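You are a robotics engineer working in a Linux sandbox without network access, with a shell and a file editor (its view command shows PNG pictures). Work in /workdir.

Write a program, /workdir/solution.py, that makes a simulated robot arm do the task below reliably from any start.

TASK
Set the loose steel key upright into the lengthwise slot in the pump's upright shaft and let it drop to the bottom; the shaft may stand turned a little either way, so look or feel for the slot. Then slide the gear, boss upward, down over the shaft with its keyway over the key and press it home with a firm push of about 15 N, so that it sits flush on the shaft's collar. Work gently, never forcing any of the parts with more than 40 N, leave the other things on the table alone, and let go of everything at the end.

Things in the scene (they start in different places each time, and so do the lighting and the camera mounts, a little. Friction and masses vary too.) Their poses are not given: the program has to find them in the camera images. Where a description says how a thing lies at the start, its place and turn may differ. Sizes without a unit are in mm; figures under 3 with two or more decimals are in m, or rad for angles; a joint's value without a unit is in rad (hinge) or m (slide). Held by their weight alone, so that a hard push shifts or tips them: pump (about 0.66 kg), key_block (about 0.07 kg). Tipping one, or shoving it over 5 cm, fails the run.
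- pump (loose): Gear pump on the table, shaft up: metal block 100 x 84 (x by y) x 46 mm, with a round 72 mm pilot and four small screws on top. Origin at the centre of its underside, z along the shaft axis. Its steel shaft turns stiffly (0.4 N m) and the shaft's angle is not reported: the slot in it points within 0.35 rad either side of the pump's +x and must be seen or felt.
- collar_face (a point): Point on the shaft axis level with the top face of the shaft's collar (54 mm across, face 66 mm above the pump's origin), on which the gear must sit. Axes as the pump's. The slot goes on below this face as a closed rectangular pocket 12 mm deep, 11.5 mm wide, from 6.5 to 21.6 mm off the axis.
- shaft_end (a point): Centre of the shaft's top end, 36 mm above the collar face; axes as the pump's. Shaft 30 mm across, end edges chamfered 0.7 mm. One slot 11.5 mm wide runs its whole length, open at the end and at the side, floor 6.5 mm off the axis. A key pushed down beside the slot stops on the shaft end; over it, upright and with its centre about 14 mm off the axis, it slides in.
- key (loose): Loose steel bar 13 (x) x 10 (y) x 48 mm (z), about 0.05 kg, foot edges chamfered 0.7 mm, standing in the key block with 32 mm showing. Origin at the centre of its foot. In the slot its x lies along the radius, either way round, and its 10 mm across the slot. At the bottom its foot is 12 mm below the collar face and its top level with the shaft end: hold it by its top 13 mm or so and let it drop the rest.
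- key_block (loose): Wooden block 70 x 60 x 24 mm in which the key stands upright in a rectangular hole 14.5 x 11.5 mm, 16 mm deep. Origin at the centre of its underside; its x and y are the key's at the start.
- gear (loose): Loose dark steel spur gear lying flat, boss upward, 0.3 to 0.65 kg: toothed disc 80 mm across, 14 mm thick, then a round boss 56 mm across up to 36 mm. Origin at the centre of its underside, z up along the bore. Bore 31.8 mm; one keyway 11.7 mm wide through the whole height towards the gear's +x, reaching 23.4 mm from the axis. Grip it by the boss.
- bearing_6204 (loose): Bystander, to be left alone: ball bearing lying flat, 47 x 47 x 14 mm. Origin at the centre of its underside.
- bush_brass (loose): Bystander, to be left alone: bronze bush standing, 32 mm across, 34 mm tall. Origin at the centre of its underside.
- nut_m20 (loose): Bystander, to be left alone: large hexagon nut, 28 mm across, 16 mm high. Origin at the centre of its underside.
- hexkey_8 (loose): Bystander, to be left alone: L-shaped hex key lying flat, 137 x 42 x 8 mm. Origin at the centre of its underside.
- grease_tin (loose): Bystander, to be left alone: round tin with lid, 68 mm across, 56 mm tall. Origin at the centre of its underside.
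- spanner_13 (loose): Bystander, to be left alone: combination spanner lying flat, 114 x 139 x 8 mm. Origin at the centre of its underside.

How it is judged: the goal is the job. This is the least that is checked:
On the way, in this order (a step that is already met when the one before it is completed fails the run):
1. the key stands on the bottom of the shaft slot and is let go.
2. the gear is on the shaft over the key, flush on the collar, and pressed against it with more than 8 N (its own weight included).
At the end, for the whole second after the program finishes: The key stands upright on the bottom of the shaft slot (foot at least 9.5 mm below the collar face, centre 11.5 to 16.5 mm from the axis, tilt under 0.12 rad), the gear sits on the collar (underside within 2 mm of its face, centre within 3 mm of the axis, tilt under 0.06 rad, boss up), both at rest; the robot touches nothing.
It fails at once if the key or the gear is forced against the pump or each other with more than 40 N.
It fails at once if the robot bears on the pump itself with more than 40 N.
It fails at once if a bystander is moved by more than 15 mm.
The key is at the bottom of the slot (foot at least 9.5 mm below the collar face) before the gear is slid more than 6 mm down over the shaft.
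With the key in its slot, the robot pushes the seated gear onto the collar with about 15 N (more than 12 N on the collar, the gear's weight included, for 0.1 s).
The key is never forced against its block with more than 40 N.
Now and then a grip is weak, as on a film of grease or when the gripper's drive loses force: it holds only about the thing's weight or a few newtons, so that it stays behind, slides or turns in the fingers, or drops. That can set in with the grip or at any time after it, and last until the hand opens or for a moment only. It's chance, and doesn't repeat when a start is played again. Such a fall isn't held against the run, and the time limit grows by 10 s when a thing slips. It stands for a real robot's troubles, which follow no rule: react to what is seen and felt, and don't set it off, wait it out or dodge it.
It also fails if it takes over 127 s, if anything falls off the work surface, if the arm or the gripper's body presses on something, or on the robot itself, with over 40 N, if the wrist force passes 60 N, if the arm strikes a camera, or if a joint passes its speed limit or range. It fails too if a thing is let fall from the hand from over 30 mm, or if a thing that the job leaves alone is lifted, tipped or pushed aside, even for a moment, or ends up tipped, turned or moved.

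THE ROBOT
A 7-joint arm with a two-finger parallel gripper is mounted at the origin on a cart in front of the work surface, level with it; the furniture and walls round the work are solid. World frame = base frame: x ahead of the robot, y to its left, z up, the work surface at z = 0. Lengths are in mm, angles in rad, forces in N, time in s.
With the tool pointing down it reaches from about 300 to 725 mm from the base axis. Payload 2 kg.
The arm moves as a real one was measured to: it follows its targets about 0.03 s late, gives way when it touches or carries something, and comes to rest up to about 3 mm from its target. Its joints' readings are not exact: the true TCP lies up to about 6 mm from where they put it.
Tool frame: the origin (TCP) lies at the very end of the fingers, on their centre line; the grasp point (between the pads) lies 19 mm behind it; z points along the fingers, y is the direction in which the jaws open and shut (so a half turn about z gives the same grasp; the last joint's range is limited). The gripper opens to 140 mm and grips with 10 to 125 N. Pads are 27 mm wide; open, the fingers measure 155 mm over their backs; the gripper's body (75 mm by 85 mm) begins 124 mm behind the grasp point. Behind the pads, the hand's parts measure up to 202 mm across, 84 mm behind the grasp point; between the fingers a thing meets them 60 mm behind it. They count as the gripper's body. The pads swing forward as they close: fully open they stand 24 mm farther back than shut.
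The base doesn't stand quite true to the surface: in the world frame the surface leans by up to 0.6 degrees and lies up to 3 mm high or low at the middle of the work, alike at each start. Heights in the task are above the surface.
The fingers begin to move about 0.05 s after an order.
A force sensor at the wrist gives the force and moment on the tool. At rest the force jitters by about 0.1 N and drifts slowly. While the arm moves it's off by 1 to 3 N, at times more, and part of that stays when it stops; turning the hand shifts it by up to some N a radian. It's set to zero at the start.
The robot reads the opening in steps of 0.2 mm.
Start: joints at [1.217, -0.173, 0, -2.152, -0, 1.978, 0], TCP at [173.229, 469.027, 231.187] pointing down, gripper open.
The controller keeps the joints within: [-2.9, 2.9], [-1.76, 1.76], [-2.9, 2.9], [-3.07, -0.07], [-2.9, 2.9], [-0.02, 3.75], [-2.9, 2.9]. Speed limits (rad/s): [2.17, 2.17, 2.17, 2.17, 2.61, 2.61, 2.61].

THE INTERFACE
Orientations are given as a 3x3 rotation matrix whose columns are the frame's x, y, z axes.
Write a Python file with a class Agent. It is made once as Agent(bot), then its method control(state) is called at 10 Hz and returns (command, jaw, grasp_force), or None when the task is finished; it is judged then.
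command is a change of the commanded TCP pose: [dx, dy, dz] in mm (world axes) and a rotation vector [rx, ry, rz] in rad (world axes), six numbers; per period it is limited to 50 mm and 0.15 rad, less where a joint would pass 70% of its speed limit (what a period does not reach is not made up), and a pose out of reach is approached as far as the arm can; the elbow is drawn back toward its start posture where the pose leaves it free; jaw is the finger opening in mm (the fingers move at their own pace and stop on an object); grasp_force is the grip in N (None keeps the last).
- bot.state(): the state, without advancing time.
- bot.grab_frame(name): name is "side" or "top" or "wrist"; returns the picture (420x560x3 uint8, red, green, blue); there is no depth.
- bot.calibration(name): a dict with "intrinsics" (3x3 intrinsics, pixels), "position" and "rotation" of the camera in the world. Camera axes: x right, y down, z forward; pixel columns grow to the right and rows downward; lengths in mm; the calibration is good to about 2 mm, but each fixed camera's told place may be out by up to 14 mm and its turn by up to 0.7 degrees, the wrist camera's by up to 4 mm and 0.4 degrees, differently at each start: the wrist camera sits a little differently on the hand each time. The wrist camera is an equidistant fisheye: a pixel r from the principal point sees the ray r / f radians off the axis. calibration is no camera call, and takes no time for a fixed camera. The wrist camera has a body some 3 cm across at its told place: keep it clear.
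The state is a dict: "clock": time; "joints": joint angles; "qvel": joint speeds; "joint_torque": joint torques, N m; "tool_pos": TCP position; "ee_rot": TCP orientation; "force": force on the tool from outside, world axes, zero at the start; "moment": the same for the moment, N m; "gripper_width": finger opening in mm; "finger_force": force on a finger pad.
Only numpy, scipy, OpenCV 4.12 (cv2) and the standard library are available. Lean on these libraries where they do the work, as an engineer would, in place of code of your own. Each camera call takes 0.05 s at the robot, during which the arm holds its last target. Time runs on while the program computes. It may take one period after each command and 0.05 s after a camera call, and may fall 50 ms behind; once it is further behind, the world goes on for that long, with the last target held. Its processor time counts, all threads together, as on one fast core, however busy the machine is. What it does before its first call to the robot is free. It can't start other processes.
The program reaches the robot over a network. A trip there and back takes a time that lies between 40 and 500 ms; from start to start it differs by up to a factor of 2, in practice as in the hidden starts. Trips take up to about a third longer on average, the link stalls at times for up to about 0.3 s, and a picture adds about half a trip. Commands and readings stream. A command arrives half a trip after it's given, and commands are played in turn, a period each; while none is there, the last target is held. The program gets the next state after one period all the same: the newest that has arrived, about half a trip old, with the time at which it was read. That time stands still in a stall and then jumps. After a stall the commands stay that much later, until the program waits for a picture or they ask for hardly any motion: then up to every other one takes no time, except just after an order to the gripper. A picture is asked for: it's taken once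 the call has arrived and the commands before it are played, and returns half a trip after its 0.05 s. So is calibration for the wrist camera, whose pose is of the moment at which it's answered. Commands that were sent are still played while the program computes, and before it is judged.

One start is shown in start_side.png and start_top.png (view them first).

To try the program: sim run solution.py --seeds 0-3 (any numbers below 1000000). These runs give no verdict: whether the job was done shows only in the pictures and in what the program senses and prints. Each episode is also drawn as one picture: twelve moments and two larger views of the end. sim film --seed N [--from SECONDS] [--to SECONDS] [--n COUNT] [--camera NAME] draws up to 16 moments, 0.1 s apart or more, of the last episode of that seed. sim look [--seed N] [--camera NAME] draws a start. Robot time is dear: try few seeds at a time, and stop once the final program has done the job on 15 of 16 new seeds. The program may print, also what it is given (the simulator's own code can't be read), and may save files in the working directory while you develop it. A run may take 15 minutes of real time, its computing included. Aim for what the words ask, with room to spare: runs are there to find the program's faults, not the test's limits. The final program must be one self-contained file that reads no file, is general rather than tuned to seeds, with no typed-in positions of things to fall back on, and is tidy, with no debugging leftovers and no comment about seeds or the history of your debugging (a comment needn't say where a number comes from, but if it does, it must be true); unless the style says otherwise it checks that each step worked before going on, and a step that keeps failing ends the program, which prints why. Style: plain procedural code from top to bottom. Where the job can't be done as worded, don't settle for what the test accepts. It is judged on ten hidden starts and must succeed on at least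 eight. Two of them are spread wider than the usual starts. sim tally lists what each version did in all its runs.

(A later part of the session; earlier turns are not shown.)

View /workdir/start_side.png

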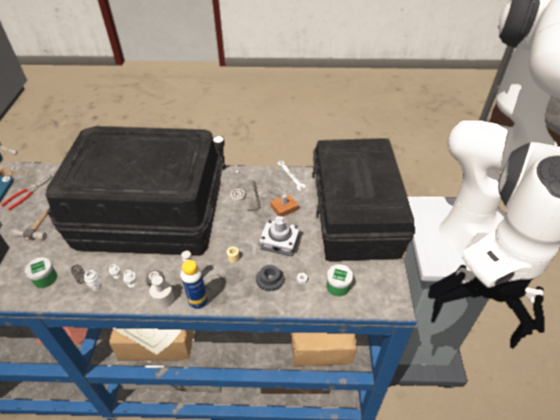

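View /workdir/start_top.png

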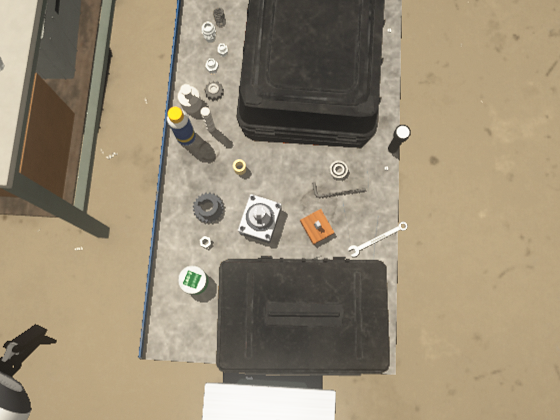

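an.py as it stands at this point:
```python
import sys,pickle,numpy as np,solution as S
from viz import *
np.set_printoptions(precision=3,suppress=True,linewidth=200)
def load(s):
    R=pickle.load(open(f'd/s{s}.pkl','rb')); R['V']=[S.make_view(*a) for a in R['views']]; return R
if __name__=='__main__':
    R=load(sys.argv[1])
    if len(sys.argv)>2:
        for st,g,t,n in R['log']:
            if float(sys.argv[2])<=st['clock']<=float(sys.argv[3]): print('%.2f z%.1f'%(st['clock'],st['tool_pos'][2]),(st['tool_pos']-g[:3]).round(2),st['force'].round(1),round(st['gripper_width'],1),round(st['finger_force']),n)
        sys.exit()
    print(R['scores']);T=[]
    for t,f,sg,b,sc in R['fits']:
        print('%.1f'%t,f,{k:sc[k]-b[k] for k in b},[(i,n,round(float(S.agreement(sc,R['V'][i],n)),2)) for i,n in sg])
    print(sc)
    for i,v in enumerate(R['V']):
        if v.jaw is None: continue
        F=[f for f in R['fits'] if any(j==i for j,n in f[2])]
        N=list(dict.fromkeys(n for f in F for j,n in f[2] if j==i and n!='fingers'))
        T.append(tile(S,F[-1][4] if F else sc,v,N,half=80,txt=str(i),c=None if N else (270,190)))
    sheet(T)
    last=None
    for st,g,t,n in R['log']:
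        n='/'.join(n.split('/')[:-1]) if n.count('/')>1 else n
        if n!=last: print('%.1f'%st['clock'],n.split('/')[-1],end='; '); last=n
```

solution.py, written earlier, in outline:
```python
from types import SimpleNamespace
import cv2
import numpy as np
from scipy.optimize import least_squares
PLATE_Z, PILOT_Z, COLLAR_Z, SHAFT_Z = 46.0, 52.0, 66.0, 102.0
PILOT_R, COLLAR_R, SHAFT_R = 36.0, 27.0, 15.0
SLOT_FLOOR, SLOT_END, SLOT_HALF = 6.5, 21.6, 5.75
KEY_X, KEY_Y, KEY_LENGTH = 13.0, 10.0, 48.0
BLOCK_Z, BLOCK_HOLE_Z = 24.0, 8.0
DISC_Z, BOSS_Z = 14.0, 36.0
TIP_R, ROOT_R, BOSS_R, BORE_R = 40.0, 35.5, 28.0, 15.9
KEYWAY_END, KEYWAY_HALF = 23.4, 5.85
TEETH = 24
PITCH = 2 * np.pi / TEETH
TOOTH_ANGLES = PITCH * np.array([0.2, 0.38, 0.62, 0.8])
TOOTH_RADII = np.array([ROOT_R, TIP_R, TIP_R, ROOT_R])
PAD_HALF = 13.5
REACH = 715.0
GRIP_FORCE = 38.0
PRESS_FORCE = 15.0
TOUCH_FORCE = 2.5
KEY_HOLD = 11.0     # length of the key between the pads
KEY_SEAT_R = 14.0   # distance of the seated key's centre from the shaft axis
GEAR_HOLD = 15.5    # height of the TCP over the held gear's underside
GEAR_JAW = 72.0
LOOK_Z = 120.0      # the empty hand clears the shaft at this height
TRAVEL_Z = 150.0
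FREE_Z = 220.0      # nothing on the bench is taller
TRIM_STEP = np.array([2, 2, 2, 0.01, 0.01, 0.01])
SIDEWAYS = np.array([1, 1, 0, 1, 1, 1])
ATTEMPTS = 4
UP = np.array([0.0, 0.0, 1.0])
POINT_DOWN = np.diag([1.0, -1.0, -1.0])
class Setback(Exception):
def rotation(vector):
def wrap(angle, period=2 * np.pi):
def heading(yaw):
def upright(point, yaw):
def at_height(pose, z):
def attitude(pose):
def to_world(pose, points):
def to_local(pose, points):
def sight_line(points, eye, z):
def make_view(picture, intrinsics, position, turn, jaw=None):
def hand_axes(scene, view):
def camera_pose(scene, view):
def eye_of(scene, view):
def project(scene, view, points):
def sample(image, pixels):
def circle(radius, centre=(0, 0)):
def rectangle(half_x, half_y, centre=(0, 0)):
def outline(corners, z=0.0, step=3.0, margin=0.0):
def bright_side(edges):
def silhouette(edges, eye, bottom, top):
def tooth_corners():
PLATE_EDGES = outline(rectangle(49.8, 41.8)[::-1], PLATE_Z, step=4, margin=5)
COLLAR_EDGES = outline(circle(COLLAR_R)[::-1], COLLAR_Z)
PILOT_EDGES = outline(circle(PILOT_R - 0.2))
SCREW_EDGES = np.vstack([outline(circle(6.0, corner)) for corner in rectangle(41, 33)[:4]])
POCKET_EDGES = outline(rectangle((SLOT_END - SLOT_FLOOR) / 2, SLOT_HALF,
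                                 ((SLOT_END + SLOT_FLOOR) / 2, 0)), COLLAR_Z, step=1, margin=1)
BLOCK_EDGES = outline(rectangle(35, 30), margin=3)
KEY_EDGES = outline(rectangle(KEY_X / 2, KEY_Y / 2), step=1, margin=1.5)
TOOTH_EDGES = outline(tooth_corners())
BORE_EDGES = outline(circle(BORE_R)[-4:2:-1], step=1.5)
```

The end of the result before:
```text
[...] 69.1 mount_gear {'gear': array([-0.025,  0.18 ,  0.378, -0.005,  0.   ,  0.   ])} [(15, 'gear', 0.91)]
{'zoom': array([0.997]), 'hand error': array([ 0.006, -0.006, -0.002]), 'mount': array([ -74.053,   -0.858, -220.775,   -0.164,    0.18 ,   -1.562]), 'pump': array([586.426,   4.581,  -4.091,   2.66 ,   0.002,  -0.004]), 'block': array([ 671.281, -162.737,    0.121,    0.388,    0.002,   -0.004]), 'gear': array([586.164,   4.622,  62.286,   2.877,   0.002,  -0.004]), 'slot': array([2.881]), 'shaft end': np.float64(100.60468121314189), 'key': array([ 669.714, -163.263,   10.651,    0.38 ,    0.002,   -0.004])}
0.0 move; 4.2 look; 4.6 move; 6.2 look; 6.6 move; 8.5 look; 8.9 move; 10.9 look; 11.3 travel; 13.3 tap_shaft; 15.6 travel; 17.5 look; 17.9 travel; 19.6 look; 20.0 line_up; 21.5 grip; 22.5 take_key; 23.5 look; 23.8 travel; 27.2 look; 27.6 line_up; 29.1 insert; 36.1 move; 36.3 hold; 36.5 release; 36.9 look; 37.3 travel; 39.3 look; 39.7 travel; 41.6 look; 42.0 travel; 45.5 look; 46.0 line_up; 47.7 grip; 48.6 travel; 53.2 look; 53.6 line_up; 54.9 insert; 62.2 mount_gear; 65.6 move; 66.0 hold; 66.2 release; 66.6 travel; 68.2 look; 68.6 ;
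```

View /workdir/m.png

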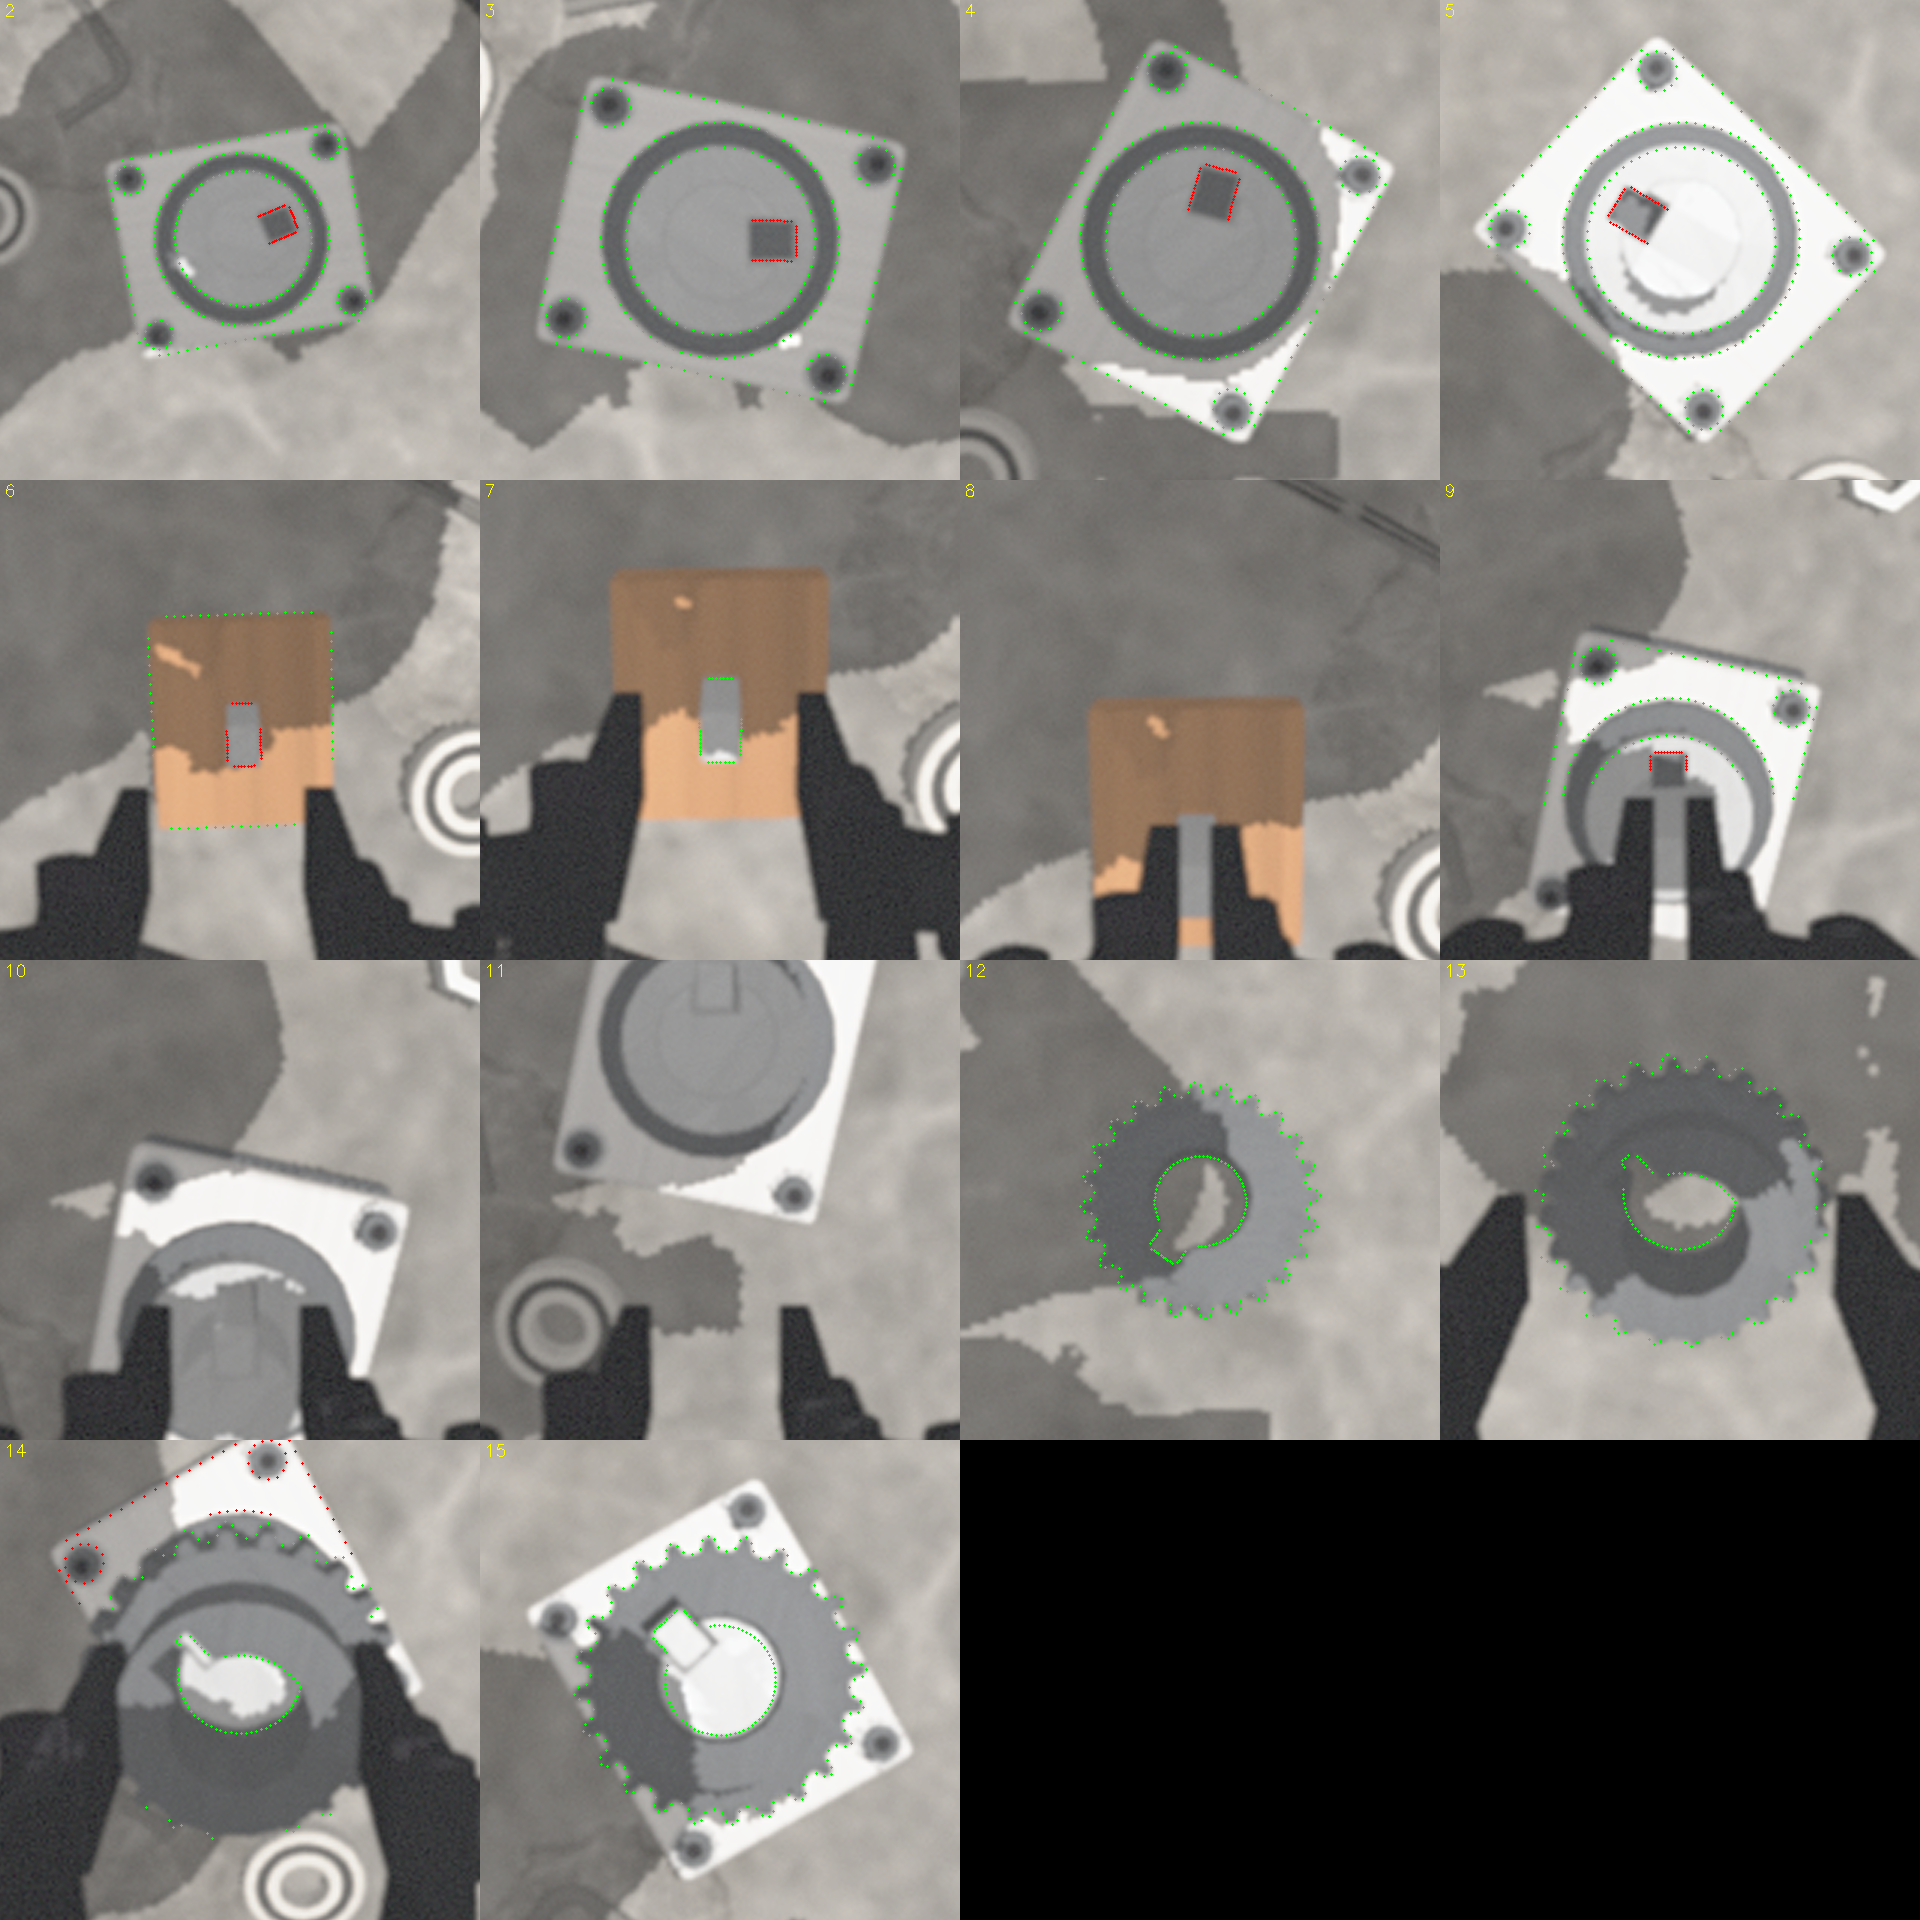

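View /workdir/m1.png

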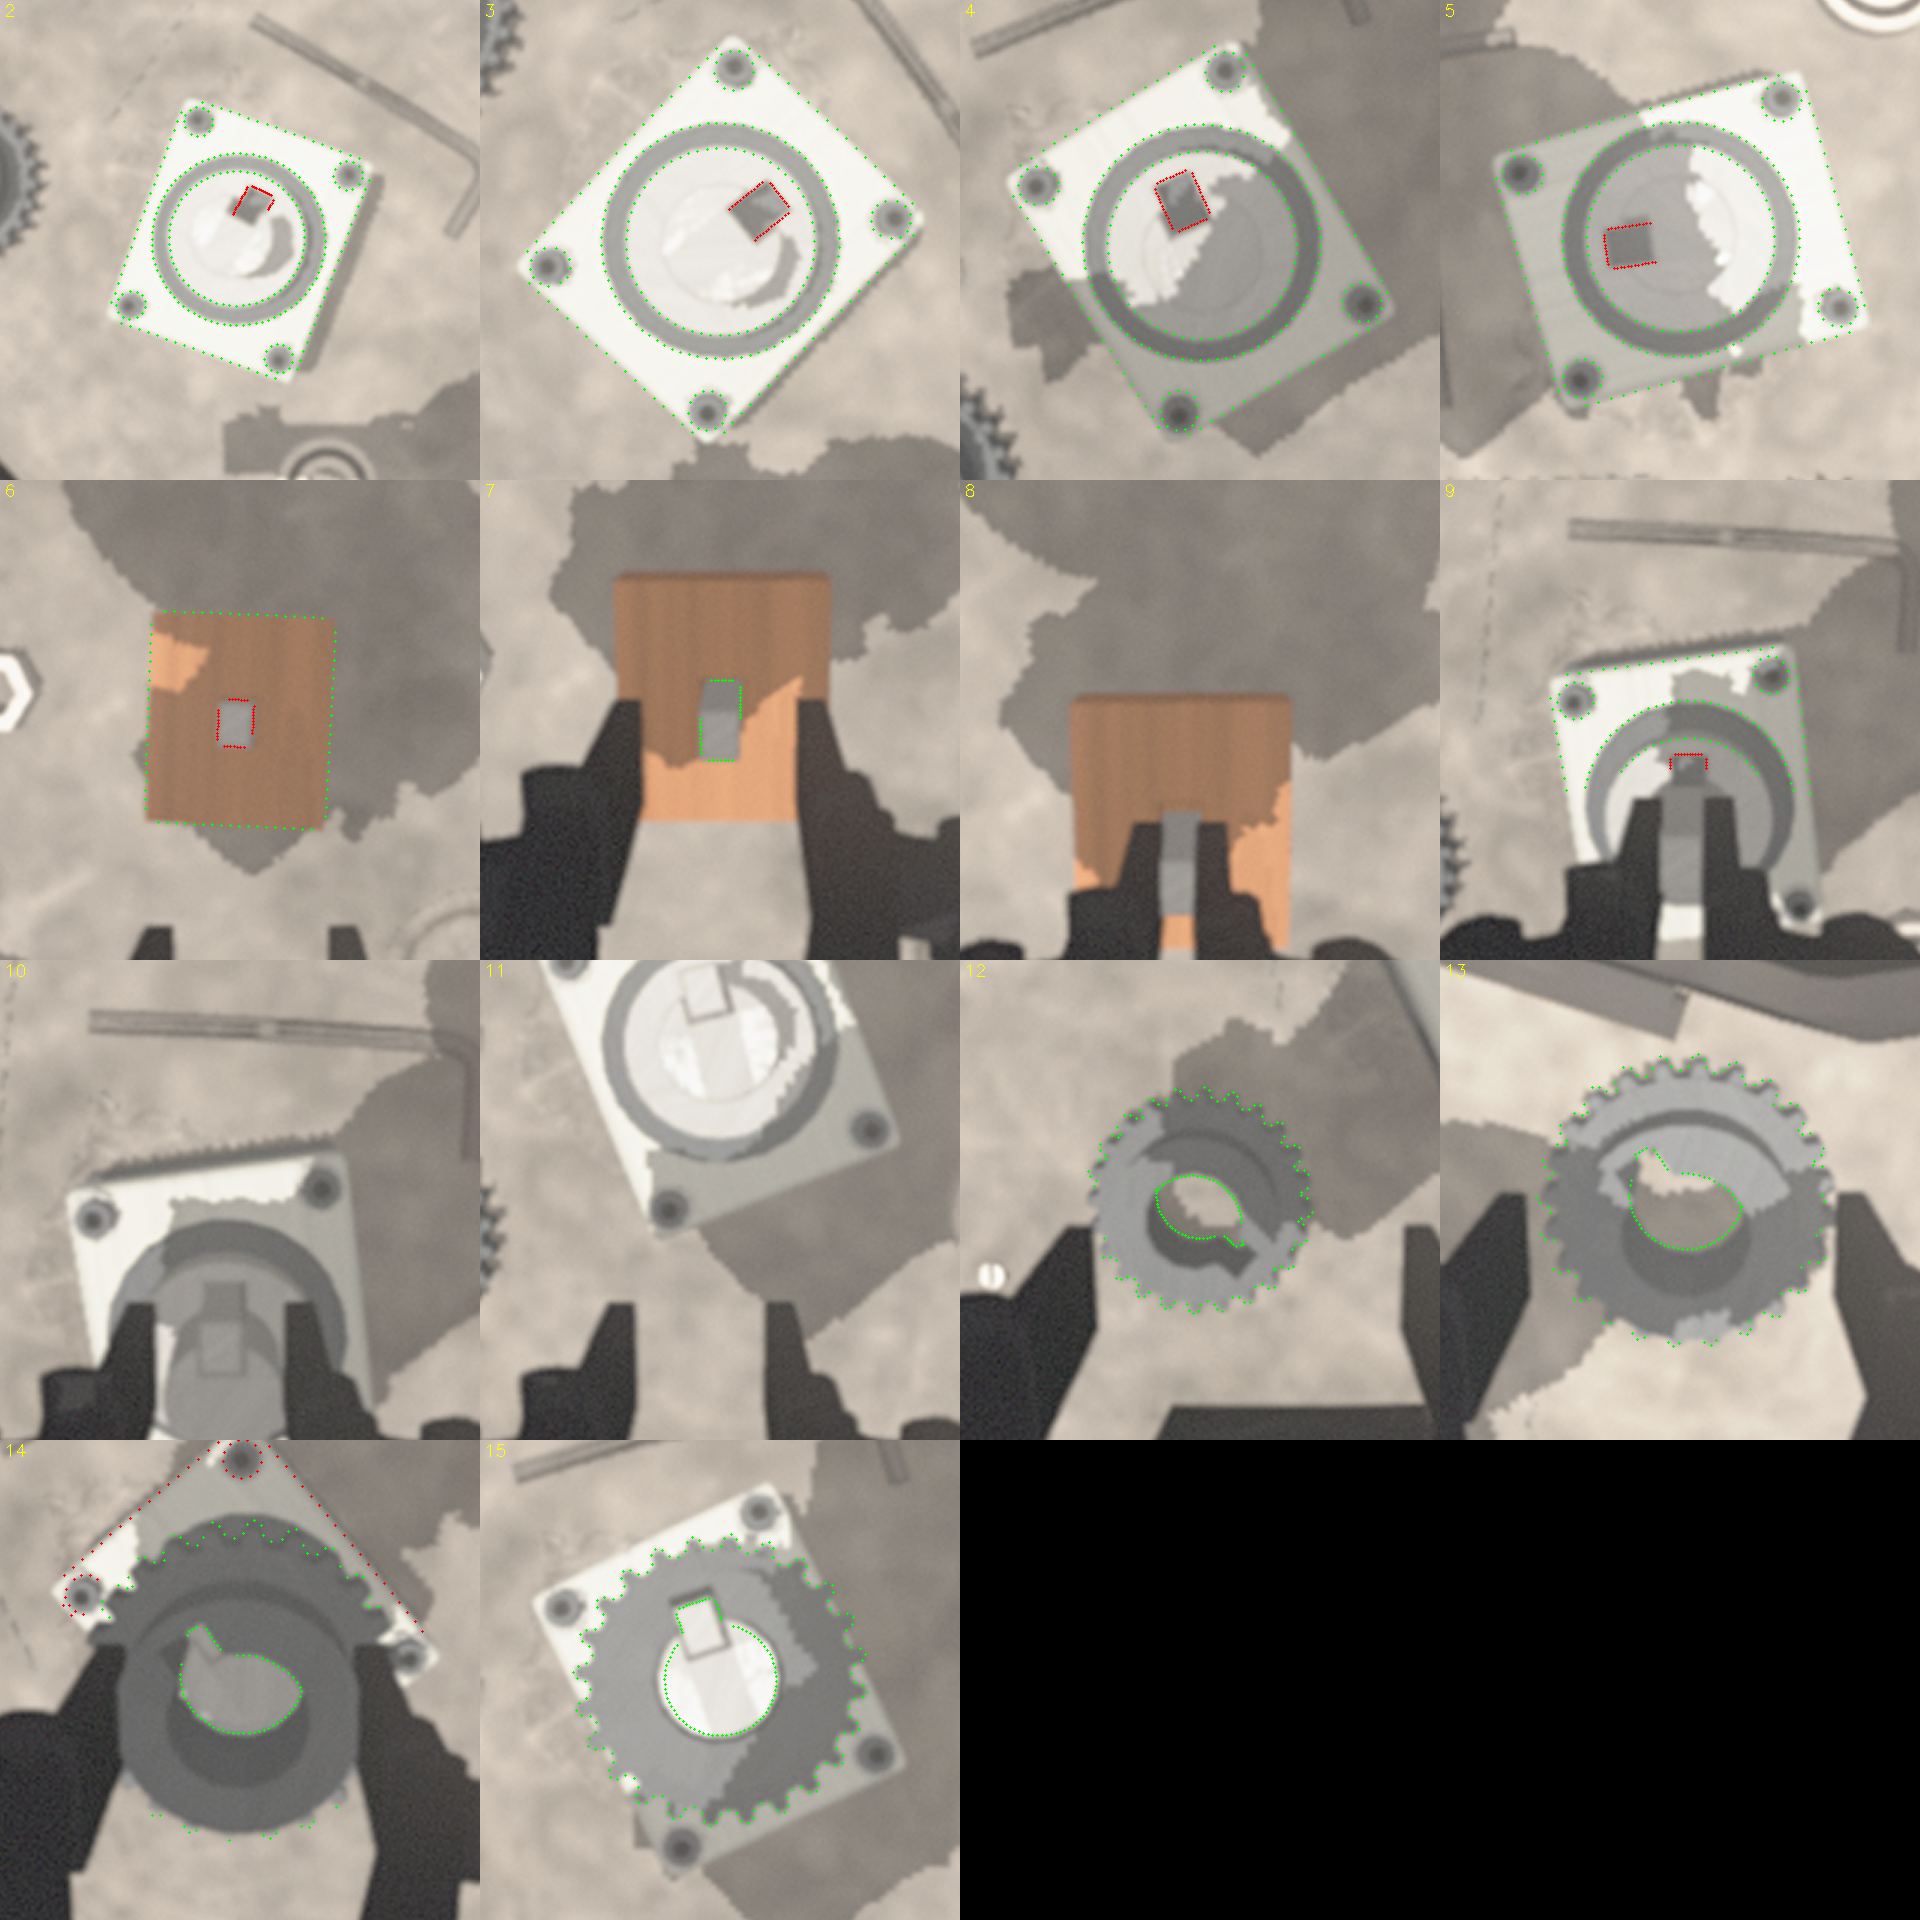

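```bash
cd /workdir; python3 an.py 1 30.5 42 | awk 'NR%3==0'; python3 an.py 1 54.3 74 | awk 'NR%3==0'; cat > t4.py <<'E'
from an import *
from solution import *
import copy
pl=S.placed
def placed2(sc,v,n,p):
    if n=='fingers':
        b,dz,k,dx=sc['fin']; p=p.copy(); p[...,1]+=np.sign(p[...,1])*b; p[...,2]=p[...,2]*(1+k)+dz; p[...,0]+=dx
    return pl(sc,v,n,p)
S.placed=placed2
for s in (0,1):
  R=load(s);V=R['V']
  print([ (f[1],f[4]['gear'][2].round(1)) for f in R['fits'] if 'gear' in f[3]])
  for fin in ([2,5,.1,0],[2,0,.1,0],[2,5,0,0],[2,0,0,0]):
    sc=copy.deepcopy(R['fits'][4][4]);sc['fin']=np.zeros(4); sc['pump'][2]=sc['shaft end']-102
    F=[(v,'fingers') for v in V[2:] if v.jaw>20 and abs(v.jaw-54)>4]
    fit(sc,F+[(v,'pump') for v in V[2:6]+[V[9],V[11]]],{'fin':fin,"mount": [3, 3, 3, 0.015, 0.015, 0.01], "zoom": [0.015], "hand error": [0.007] * 3,"pump": [9, 9, 0, 0.05, 0.007, 0.007]},(5,3,2,1.5)); print([sc[k] for k in('fin','zoom','mount','hand error')])
    r=[]
    for v,n in F:
        m=match_edges(sc,v,n,2); r.append(np.median(abs(np.sum((project(sc,v,placed2(sc,v,n,m.points))-m.pixels)*m.normals,1))))
    print('   ',np.array(r))
  for i in (2,3,4,5,9,10,11):
        q=copy.deepcopy(sc);fit(q,[(V[i],'pump')],{'pump':[3,3,5,.05,0,0]});print(i,q['pump']-sc['pump'])
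E
python3 t4.py
```

```text
31.23 z143.4 [-1.56 -0.75 -0.14] [-0.4  0.1 -0.4] 9.4 9 set_key/line_up/hold
31.55 z143.8 [ 0.57 -0.16  0.35] [-0.4 -0.1 -0.3] 9.4 9 set_key/line_up/hold
31.84 z143.8 [0.61 0.12 0.34] [-0.7 -0.1 -0.2] 9.4 9 set_key/line_up
32.12 z143.8 [0.63 0.46 0.3 ] [-0.6 -0.  -0.4] 9.4 9 set_key/line_up
32.43 z143.8 [0.64 0.63 0.28] [-0.7  0.2 -0.4] 9.4 9 set_key/line_up
32.73 z143.7 [0.51 0.58 0.16] [-0.7 -0.  -0.2] 9.4 9 set_key/line_up
33.03 z143.5 [0.34 0.46 0.01] [-0.7 -0.1 -0.3] 9.4 9 set_key/line_up
33.33 z143.4 [0.2  0.24 1.07] [-0.7 -0.1 -0.1] 9.4 9 set_key/insert/feel_down
33.63 z143.4 [0.04 0.12 2.86] [-0.7 -0.2 -0.2] 9.4 9 set_key/insert/feel_down
33.95 z142.4 [-0.5   0.08  3.39] [-0.6 -0.3 -0.5] 9.4 9 set_key/insert/feel_down
34.24 z141.0 [-0.86  0.05  3.5 ] [-0.6 -0.1 -0. ] 9.4 9 set_key/insert/feel_down
34.54 z139.8 [-1.03  0.1   3.5 ] [-0.4  0.  -0.1] 9.4 9 set_key/insert/feel_down
34.83 z138.2 [-0.76  0.05  3.5 ] [-0.6 -0.2 -0.4] 9.4 9 set_key/insert/feel_down
35.15 z136.9 [-0.45  0.03  3.37] [-0.4 -0.2 -0.2] 9.4 9 set_key/insert/feel_down
35.43 z135.4 [-0.21  0.    1.93] [-0.6  0.1 -0.1] 9.4 9 set_key/insert/feel_down
35.74 z134.2 [-0.05  0.02  0.73] [-0.6 -0.1 -0.4] 9.4 9 set_key/insert/feel_down
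36.01 z134.1 [ 0.02 -0.    4.06] [-0.8  0.  -0.2] 9.4 9 set_key/insert/feel_down
36.33 z134.1 [0.03 0.   7.  ] [-0.7 -0.1 -0.1] 9.4 9 set_key/insert/feel_down
36.58 z131.1 [ 0.02 -0.02  6.64] [-0.6 -0.1 -0.3] 9.4 9 set_key/insert/feel_down
36.94 z127.5 [0.07 0.01 6.55] [-0.7  0.  -0.2] 9.4 9 set_key/insert/feel_down
37.25 z125.1 [ 0.01 -0.01  6.9 ] [-0.6  0.  -0.1] 9.4 9 set_key/insert/feel_down
37.52 z121.7 [ 0.07 -0.02  6.98] [-0.3  0.1 -0.4] 9.4 9 set_key/insert/feel_down
37.85 z118.8 [ 0.02 -0.02  6.74] [-0.6 -0.2 -0.2] 9.4 9 set_key/insert/feel_down
38.14 z115.2 [ 0.07 -0.03  6.66] [-0.7 -0.  -0. ] 9.4 9 set_key/insert/feel_down
38.45 z112.8 [ 0.04 -0.04  7.  ] [-0.4  0.3 -0.1] 9.4 9 set_key/insert/feel_down
38.75 z109.0 [ 0.08 -0.05  4.  ] [-0.4 -0.  -0. ] 9.4 9 set_key/insert/feel_down
39.04 z106.5 [ 0.06 -0.05  1.5 ] [-0.4  0.3 -0.2] 9.4 9 set_key/insert/feel_down
39.33 z105.5 [ 0.14 -0.05  2.48] [-0.5  0.2 -0.1] 9.4 9 set_key/insert/feel_down
39.62 z105.5 [ 0.15 -0.02  4.  ] [-0.5  0.  -0.1] 9.4 9 set_key/insert/feel_down
39.85 z104.4 [ 0.03 -0.03  4.  ] [-0.9  0.  -0.3] 9.4 9 set_key/insert/feel_down
40.23 z102.2 [ 0.09 -0.05  3.8 ] [-0.5  0.1 -0.3] 9.4 9 set_key/insert/feel_down
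40.55 z101.2 [ 0.29 -0.07  4.  ] [-0.5 -0.1  0.1] 9.4 8 set_key/insert/feel_down
40.84 z101.0 [ 0.72 -0.13  0.5 ] [-0.7  0.2  3. ] 9.7 9 set_key/move
41.13 z100.9 [ 1.04 -0.19 -0.56] [-0.6  0.1  4.8] 9.7 9 set_key/hold
41.44 z101.0 [ 1.14 -0.19 -0.43] [-0.4 -0.1  1.2] 9.7 7 set_key/release/hold
41.74 z101.1 [ 1.16 -0.19 -0.38] [-0.5 -0.1  0.3] 9.4 9 set_key/look/hold
41.99 z101.1 [ 1.17 -0.18 -2.15] [-0.5  0.1  0.3] 30.0 0 set_key/travel/move
54.58 z16.7 [ 0.1  -0.02 -0.21] [-0.3  1.   0.1] 72.0 0 mount_gear/grip/hold
54.86 z18.1 [ 0.55 -0.31  1.17] [-0.5  1.2 -1.6] 53.3 39 mount_gear/grip/hold
55.15 z17.2 [-0.1   0.18 -2.07] [-0.3  1.7  0.9] 53.3 40 mount_gear/travel/move
55.47 z17.2 [ -0.09   0.15 -33.59] [0.  1.7 0.9] 53.3 40 mount_gear/travel/move
55.77 z18.3 [  0.21  -0.02 -80.6 ] [-0.2  1.  -4.8] 53.3 39 mount_gear/travel/move
56.05 z52.6 [  0.72  -0.02 -77.8 ] [-0.2  2.1 -3.9] 53.3 39 mount_gear/travel/move
56.36 z101.5 [  1.44  -1.37 -31.26] [-0.3  1.6 -3.3] 53.3 39 mount_gear/travel/move
56.66 z130.1 [ 5.43 -8.15 -2.7 ] [-0.4  1.4 -3.1] 53.3 39 mount_gear/travel/move
56.93 z130.4 [ 12.92 -18.79  -2.38] [ 0.1  0.9 -3.2] 53.3 39 mount_gear/travel/move
57.26 z131.0 [ 17.65 -26.65  -1.71] [-0.4  1.9 -5.3] 53.3 39 mount_gear/travel/move
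57.58 z130.8 [ 20.88 -31.25  -1.92] [-0.3  1.1 -3.9] 53.3 39 mount_gear/travel/move
57.85 z130.8 [ 23.16 -34.53  -1.91] [-0.1  1.1 -2.8] 53.3 39 mount_gear/travel/move
58.12 z130.9 [ 23.41 -35.04  -1.88] [-1.4  0.1 -3.1] 53.3 39 mount_gear/travel/move
58.43 z130.8 [ 19.24 -28.86  -1.93] [-1.3  0.4 -2.6] 53.3 39 mount_gear/travel/move
58.77 z130.8 [ 12.54 -19.02  -1.94] [-0.6  0.6 -3.2] 53.3 39 mount_gear/travel/move
59.08 z130.7 [ 5.46 -9.92 -2.04] [-1.7 -0.4 -4. ] 53.3 39 mount_gear/travel/move
59.30 z130.7 [ 1.12 -4.04  5.9 ] [-0.8  0.4 -3.5] 53.3 39 mount_gear/travel/move
59.67 z130.3 [-1.41 -0.35  5.5 ] [-0.4  0.5 -3.3] 53.3 39 mount_gear/look/hold
60.62 z122.1 [-2.15  0.12  0.43] [-1.  -0.  -3.7] 53.3 39 mount_gear/line_up/move
60.92 z122.1 [-2.28  0.22  1.41] [-1.   0.1 -3.7] 53.3 39 mount_gear/line_up/hold
61.17 z123.6 [-0.22 -0.03  2.86] [-0.7  0.3 -3.1] 53.3 39 mount_gear/line_up/hold
61.51 z120.9 [-0.15 -0.01  1.37] [-0.9 -0.3 -3.5] 53.3 39 mount_gear/insert/feel_down
61.82 z120.7 [-0.17 -0.03  2.92] [-0.8 -0.  -3.4] 53.3 39 mount_gear/insert/feel_down
62.14 z120.5 [-0.15 -0.08  3.5 ] [-1.   0.  -3.3] 53.3 39 mount_gear/insert/feel_down
62.43 z118.7 [-0.14 -0.03  3.24] [-0.8  0.1 -3.9] 53.3 39 mount_gear/insert/feel_down
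62.73 z118.1 [-0.06 -0.02  3.5 ] [-0.8 -0.1 -3.5] 53.3 39 mount_gear/insert/feel_down
63.04 z116.3 [-0.17 -0.    3.14] [-1.   0.1 -3.4] 53.3 39 mount_gear/insert/feel_down
63.33 z115.8 [-0.35  0.07  3.5 ] [-0.9  0.2 -3.5] 53.3 39 mount_gear/insert/feel_down
63.64 z114.0 [-0.41  0.11  2.26] [-1.2  0.2 -3.3] 53.3 39 mount_gear/insert/feel_down
63.93 z113.5 [-0.39  0.1   1.76] [-1.2  0.3 -3.4] 53.3 39 mount_gear/insert/feel_down
64.24 z112.8 [-0.37  0.1   1.06] [-1.3  0.1 -3.3] 53.3 39 mount_gear/insert/feel_down
64.51 z112.7 [-0.36  0.09  1.03] [-1.4  0.  -3.2] 53.3 39 mount_gear/insert/feel_down
64.84 z112.7 [-0.34  0.11  4.49] [-1.6  0.3 -3.2] 53.3 39 mount_gear/insert/feel_down
65.13 z112.6 [-0.34  0.09  7.  ] [-1.5  0.1 -3.1] 53.3 39 mount_gear/insert/feel_down
65.43 z108.6 [-0.39  0.1   6.32] [-1.6  0.4 -3.4] 53.3 39 mount_gear/insert/feel_down
65.71 z106.4 [-0.43  0.11  7.  ] [-1.7  0.5 -3.1] 53.3 39 mount_gear/insert/feel_down
66.04 z102.6 [-0.44  0.15  6.32] [-1.9  0.  -3.6] 53.3 39 mount_gear/insert/feel_down
66.28 z100.4 [-0.49  0.15  7.  ] [-2.   0.8 -3.4] 53.3 39 mount_gear/insert/feel_down
66.63 z96.8 [-0.51  0.15  6.17] [-2.   0.5 -3.4] 53.3 39 mount_gear/insert/feel_down
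66.92 z94.5 [-0.53  0.19  7.  ] [-1.9  0.1 -3.5] 53.3 39 mount_gear/insert/feel_down
67.23 z91.5 [-0.58  0.18  6.59] [-1.8  0.2 -3.2] 53.3 39 mount_gear/insert/feel_down
67.54 z88.5 [-0.6   0.18  3.76] [-1.9  0.5 -3.4] 53.3 39 mount_gear/insert/feel_down
67.83 z86.1 [-0.62  0.2   1.38] [-1.9  0.5 -3.3] 53.3 39 mount_gear/insert/feel_down
68.12 z85.3 [-0.59  0.19  2.62] [-2.   0.3 -3.4] 53.3 39 mount_gear/insert/feel_down
68.42 z85.3 [-0.6   0.18  4.  ] [-2.   0.4 -3.4] 53.3 39 mount_gear/insert/feel_down
68.67 z84.4 [-0.6   0.21  4.  ] [-2.   0.3 -3.1] 53.3 39 mount_gear/insert/feel_down
69.03 z82.5 [-0.6   0.24  4.  ] [-2.3  0.3 -2.7] 53.3 39 mount_gear/insert/feel_down
69.31 z82.4 [-0.62  0.23  4.  ] [-2.6  0.2 -1.5] 53.3 40 mount_gear/insert/feel_down
69.63 z82.2 [-0.6   0.22  3.08] [-3.4  0.5  1.5] 53.3 40 mount_gear
69.93 z82.2 [-0.6   0.24  4.7 ] [-3.4  0.5  1.6] 53.3 40 mount_gear
70.22 z82.2 [-0.61  0.23  6.46] [-3.2  0.4  0.7] 53.3 40 mount_gear
70.54 z82.1 [-0.62  0.23  7.85] [-3.8  0.6  3.6] 53.3 40 mount_gear
70.83 z82.0 [-0.66  0.24  8.87] [-4.4  0.7  6.5] 53.3 40 mount_gear
71.13 z81.9 [-0.71  0.24  9.59] [-5.   0.8  9.1] 53.3 40 mount_gear
71.42 z81.8 [-0.04  0.1  10.18] [-4.5  0.8 10.2] 53.3 40 mount_gear
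71.73 z81.8 [-0.08  0.07 10.59] [-4.8  0.8 11.8] 53.3 41 mount_gear
72.03 z81.8 [-0.07  0.09 10.86] [-5.1  0.9 12.8] 53.3 41 mount_gear
72.33 z81.7 [-0.09  0.09 11.03] [-5.3  0.9 13.5] 53.3 41 mount_gear
72.61 z81.7 [-0.08  0.09 11.18] [-5.4  1.  14.1] 53.3 41 mount_gear
72.94 z81.7 [-0.09  0.1   9.16] [-5.5  1.  14.6] 53.3 41 mount_gear/move
73.23 z81.7 [-0.11  0.12  2.99] [-5.6  1.  14.7] 53.3 41 mount_gear/hold
73.53 z81.8 [-0.02  0.11  3.13] [-4.7  0.9  9.8] 53.3 40 mount_gear/release/hold
73.84 z82.1 [0.11 0.07 1.34] [-3.4  0.7  3.2] 53.3 40 mount_gear/travel/move
[('measure_gear', np.float64(-0.0)), ('mount_gear', np.float64(-0.1)), ('mount_gear', np.float64(105.2)), ('mount_gear', np.float64(62.3))]
[array([-0.029,  2.912, -0.026,  0.   ]), array([0.994]), array([ -73.735,   -1.642, -222.524,   -0.166,    0.177,   -1.561]), array([ 0.009, -0.005, -0.004])]
    [0.2 0.1 0.1 0.1 0.1 0.1 0.1 0.1 0.1 0.1 0.1]
[array([ 0.133,  0.   , -0.   ,  0.   ]), array([0.977]), array([ -74.512,   -1.808, -216.659,   -0.171,    0.181,   -1.56 ]), array([ 0.008, -0.003, -0.004])]
    [0.3 0.1 0.2 0.1 0.1 0.1 0.1 0.1 0.1 0.1 0.1]
[array([0.028, 2.555, 0.   , 0.   ]), array([0.997]), array([ -74.184,   -1.637, -223.632,   -0.166,    0.177,   -1.561]), array([ 0.008, -0.004, -0.004])]
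    [0.2 0.1 0.2 0.1 0.1 0.1 0.1 0.1 0.1 0.1 0.1]
[array([0.133, 0.   , 0.   , 0.   ]), array([0.977]), array([ -74.516,   -1.81 , -216.686,   -0.171,    0.181,   -1.56 ]), array([ 0.008, -0.003, -0.004])]
    [0.3 0.1 0.2 0.1 0.1 0.1 0.1 0.1 0.1 0.1 0.1]
2 [ 0.01   0.019  1.22  -0.002  0.     0.   ]
3 [-0.125 -0.205 -0.761  0.001  0.     0.   ]
4 [ 0.093  0.039 -0.508  0.     0.     0.   ]
5 [-0.532  0.388 -1.444  0.001  0.     0.   ]
9 [ 0.107 -0.116 -0.133 -0.001  0.     0.   ]
10 [ 0.443  0.13  -0.952  0.002  0.     0.   ]
11 [ 0.429 -0.068 -1.295  0.001  0.     0.   ]
[('measure_gear', np.float64(-0.6)), ('mount_gear', np.float64(1.4)), ('mount_gear', np.float64(106.4)), ('mount_gear', np.float64(65.4))]
[array([-0.039,  2.539, -0.033,  0.   ]), array([0.981]), array([ -72.426,   -6.524, -219.739,   -0.17 ,    0.172,   -1.561]), array([ 0.014, -0.01 , -0.009])]
    [0.25 0.1  0.1  0.2  0.1  0.1  0.1  0.1  0.1  0.1  0.1 ]
[array([ 0.107,  0.   , -0.005,  0.   ]), array([0.966]), array([ -73.132,   -6.738, -214.509,   -0.175,    0.176,   -1.561]), array([ 0.014, -0.008, -0.009])]
    [0.3 0.1 0.2 0.2 0.1 0.1 0.2 0.1 0.1 0.1 0.1]
[array([0.033, 2.016, 0.   , 0.   ]), array([0.984]), array([ -73.042,   -6.63 , -220.703,   -0.172,    0.173,   -1.561]), array([ 0.013, -0.008, -0.009])]
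    [0.3 0.1 0.2 0.2 0.1 0.1 0.2 0.1 0.1 0.1 0.1]
[array([0.114, 0.   , 0.   , 0.   ]), array([0.967]), array([ -73.213,   -6.742, -214.866,   -0.175,    0.176,   -1.561]), array([ 0.014, -0.007, -0.009])]
    [0.35 0.1  0.2  0.2  0.1  0.1  0.2  0.1  0.1  0.1  0.1 ]
2 [-0.12  -0.048  0.89  -0.002  0.     0.   ]
3 [-0.353 -0.277 -1.815  0.002  0.     0.   ]
4 [ 0.206 -0.047 -0.488 -0.     0.     0.   ]
5 [-0.225  0.198 -0.25   0.002  0.     0.   ]
9 [ 0.45   0.147 -1.012  0.     0.     0.   ]
10 [ 0.126  0.11  -0.92   0.004  0.     0.   ]
11 [ 0.229 -0.009 -0.885 -0.     0.     0.   ]
```

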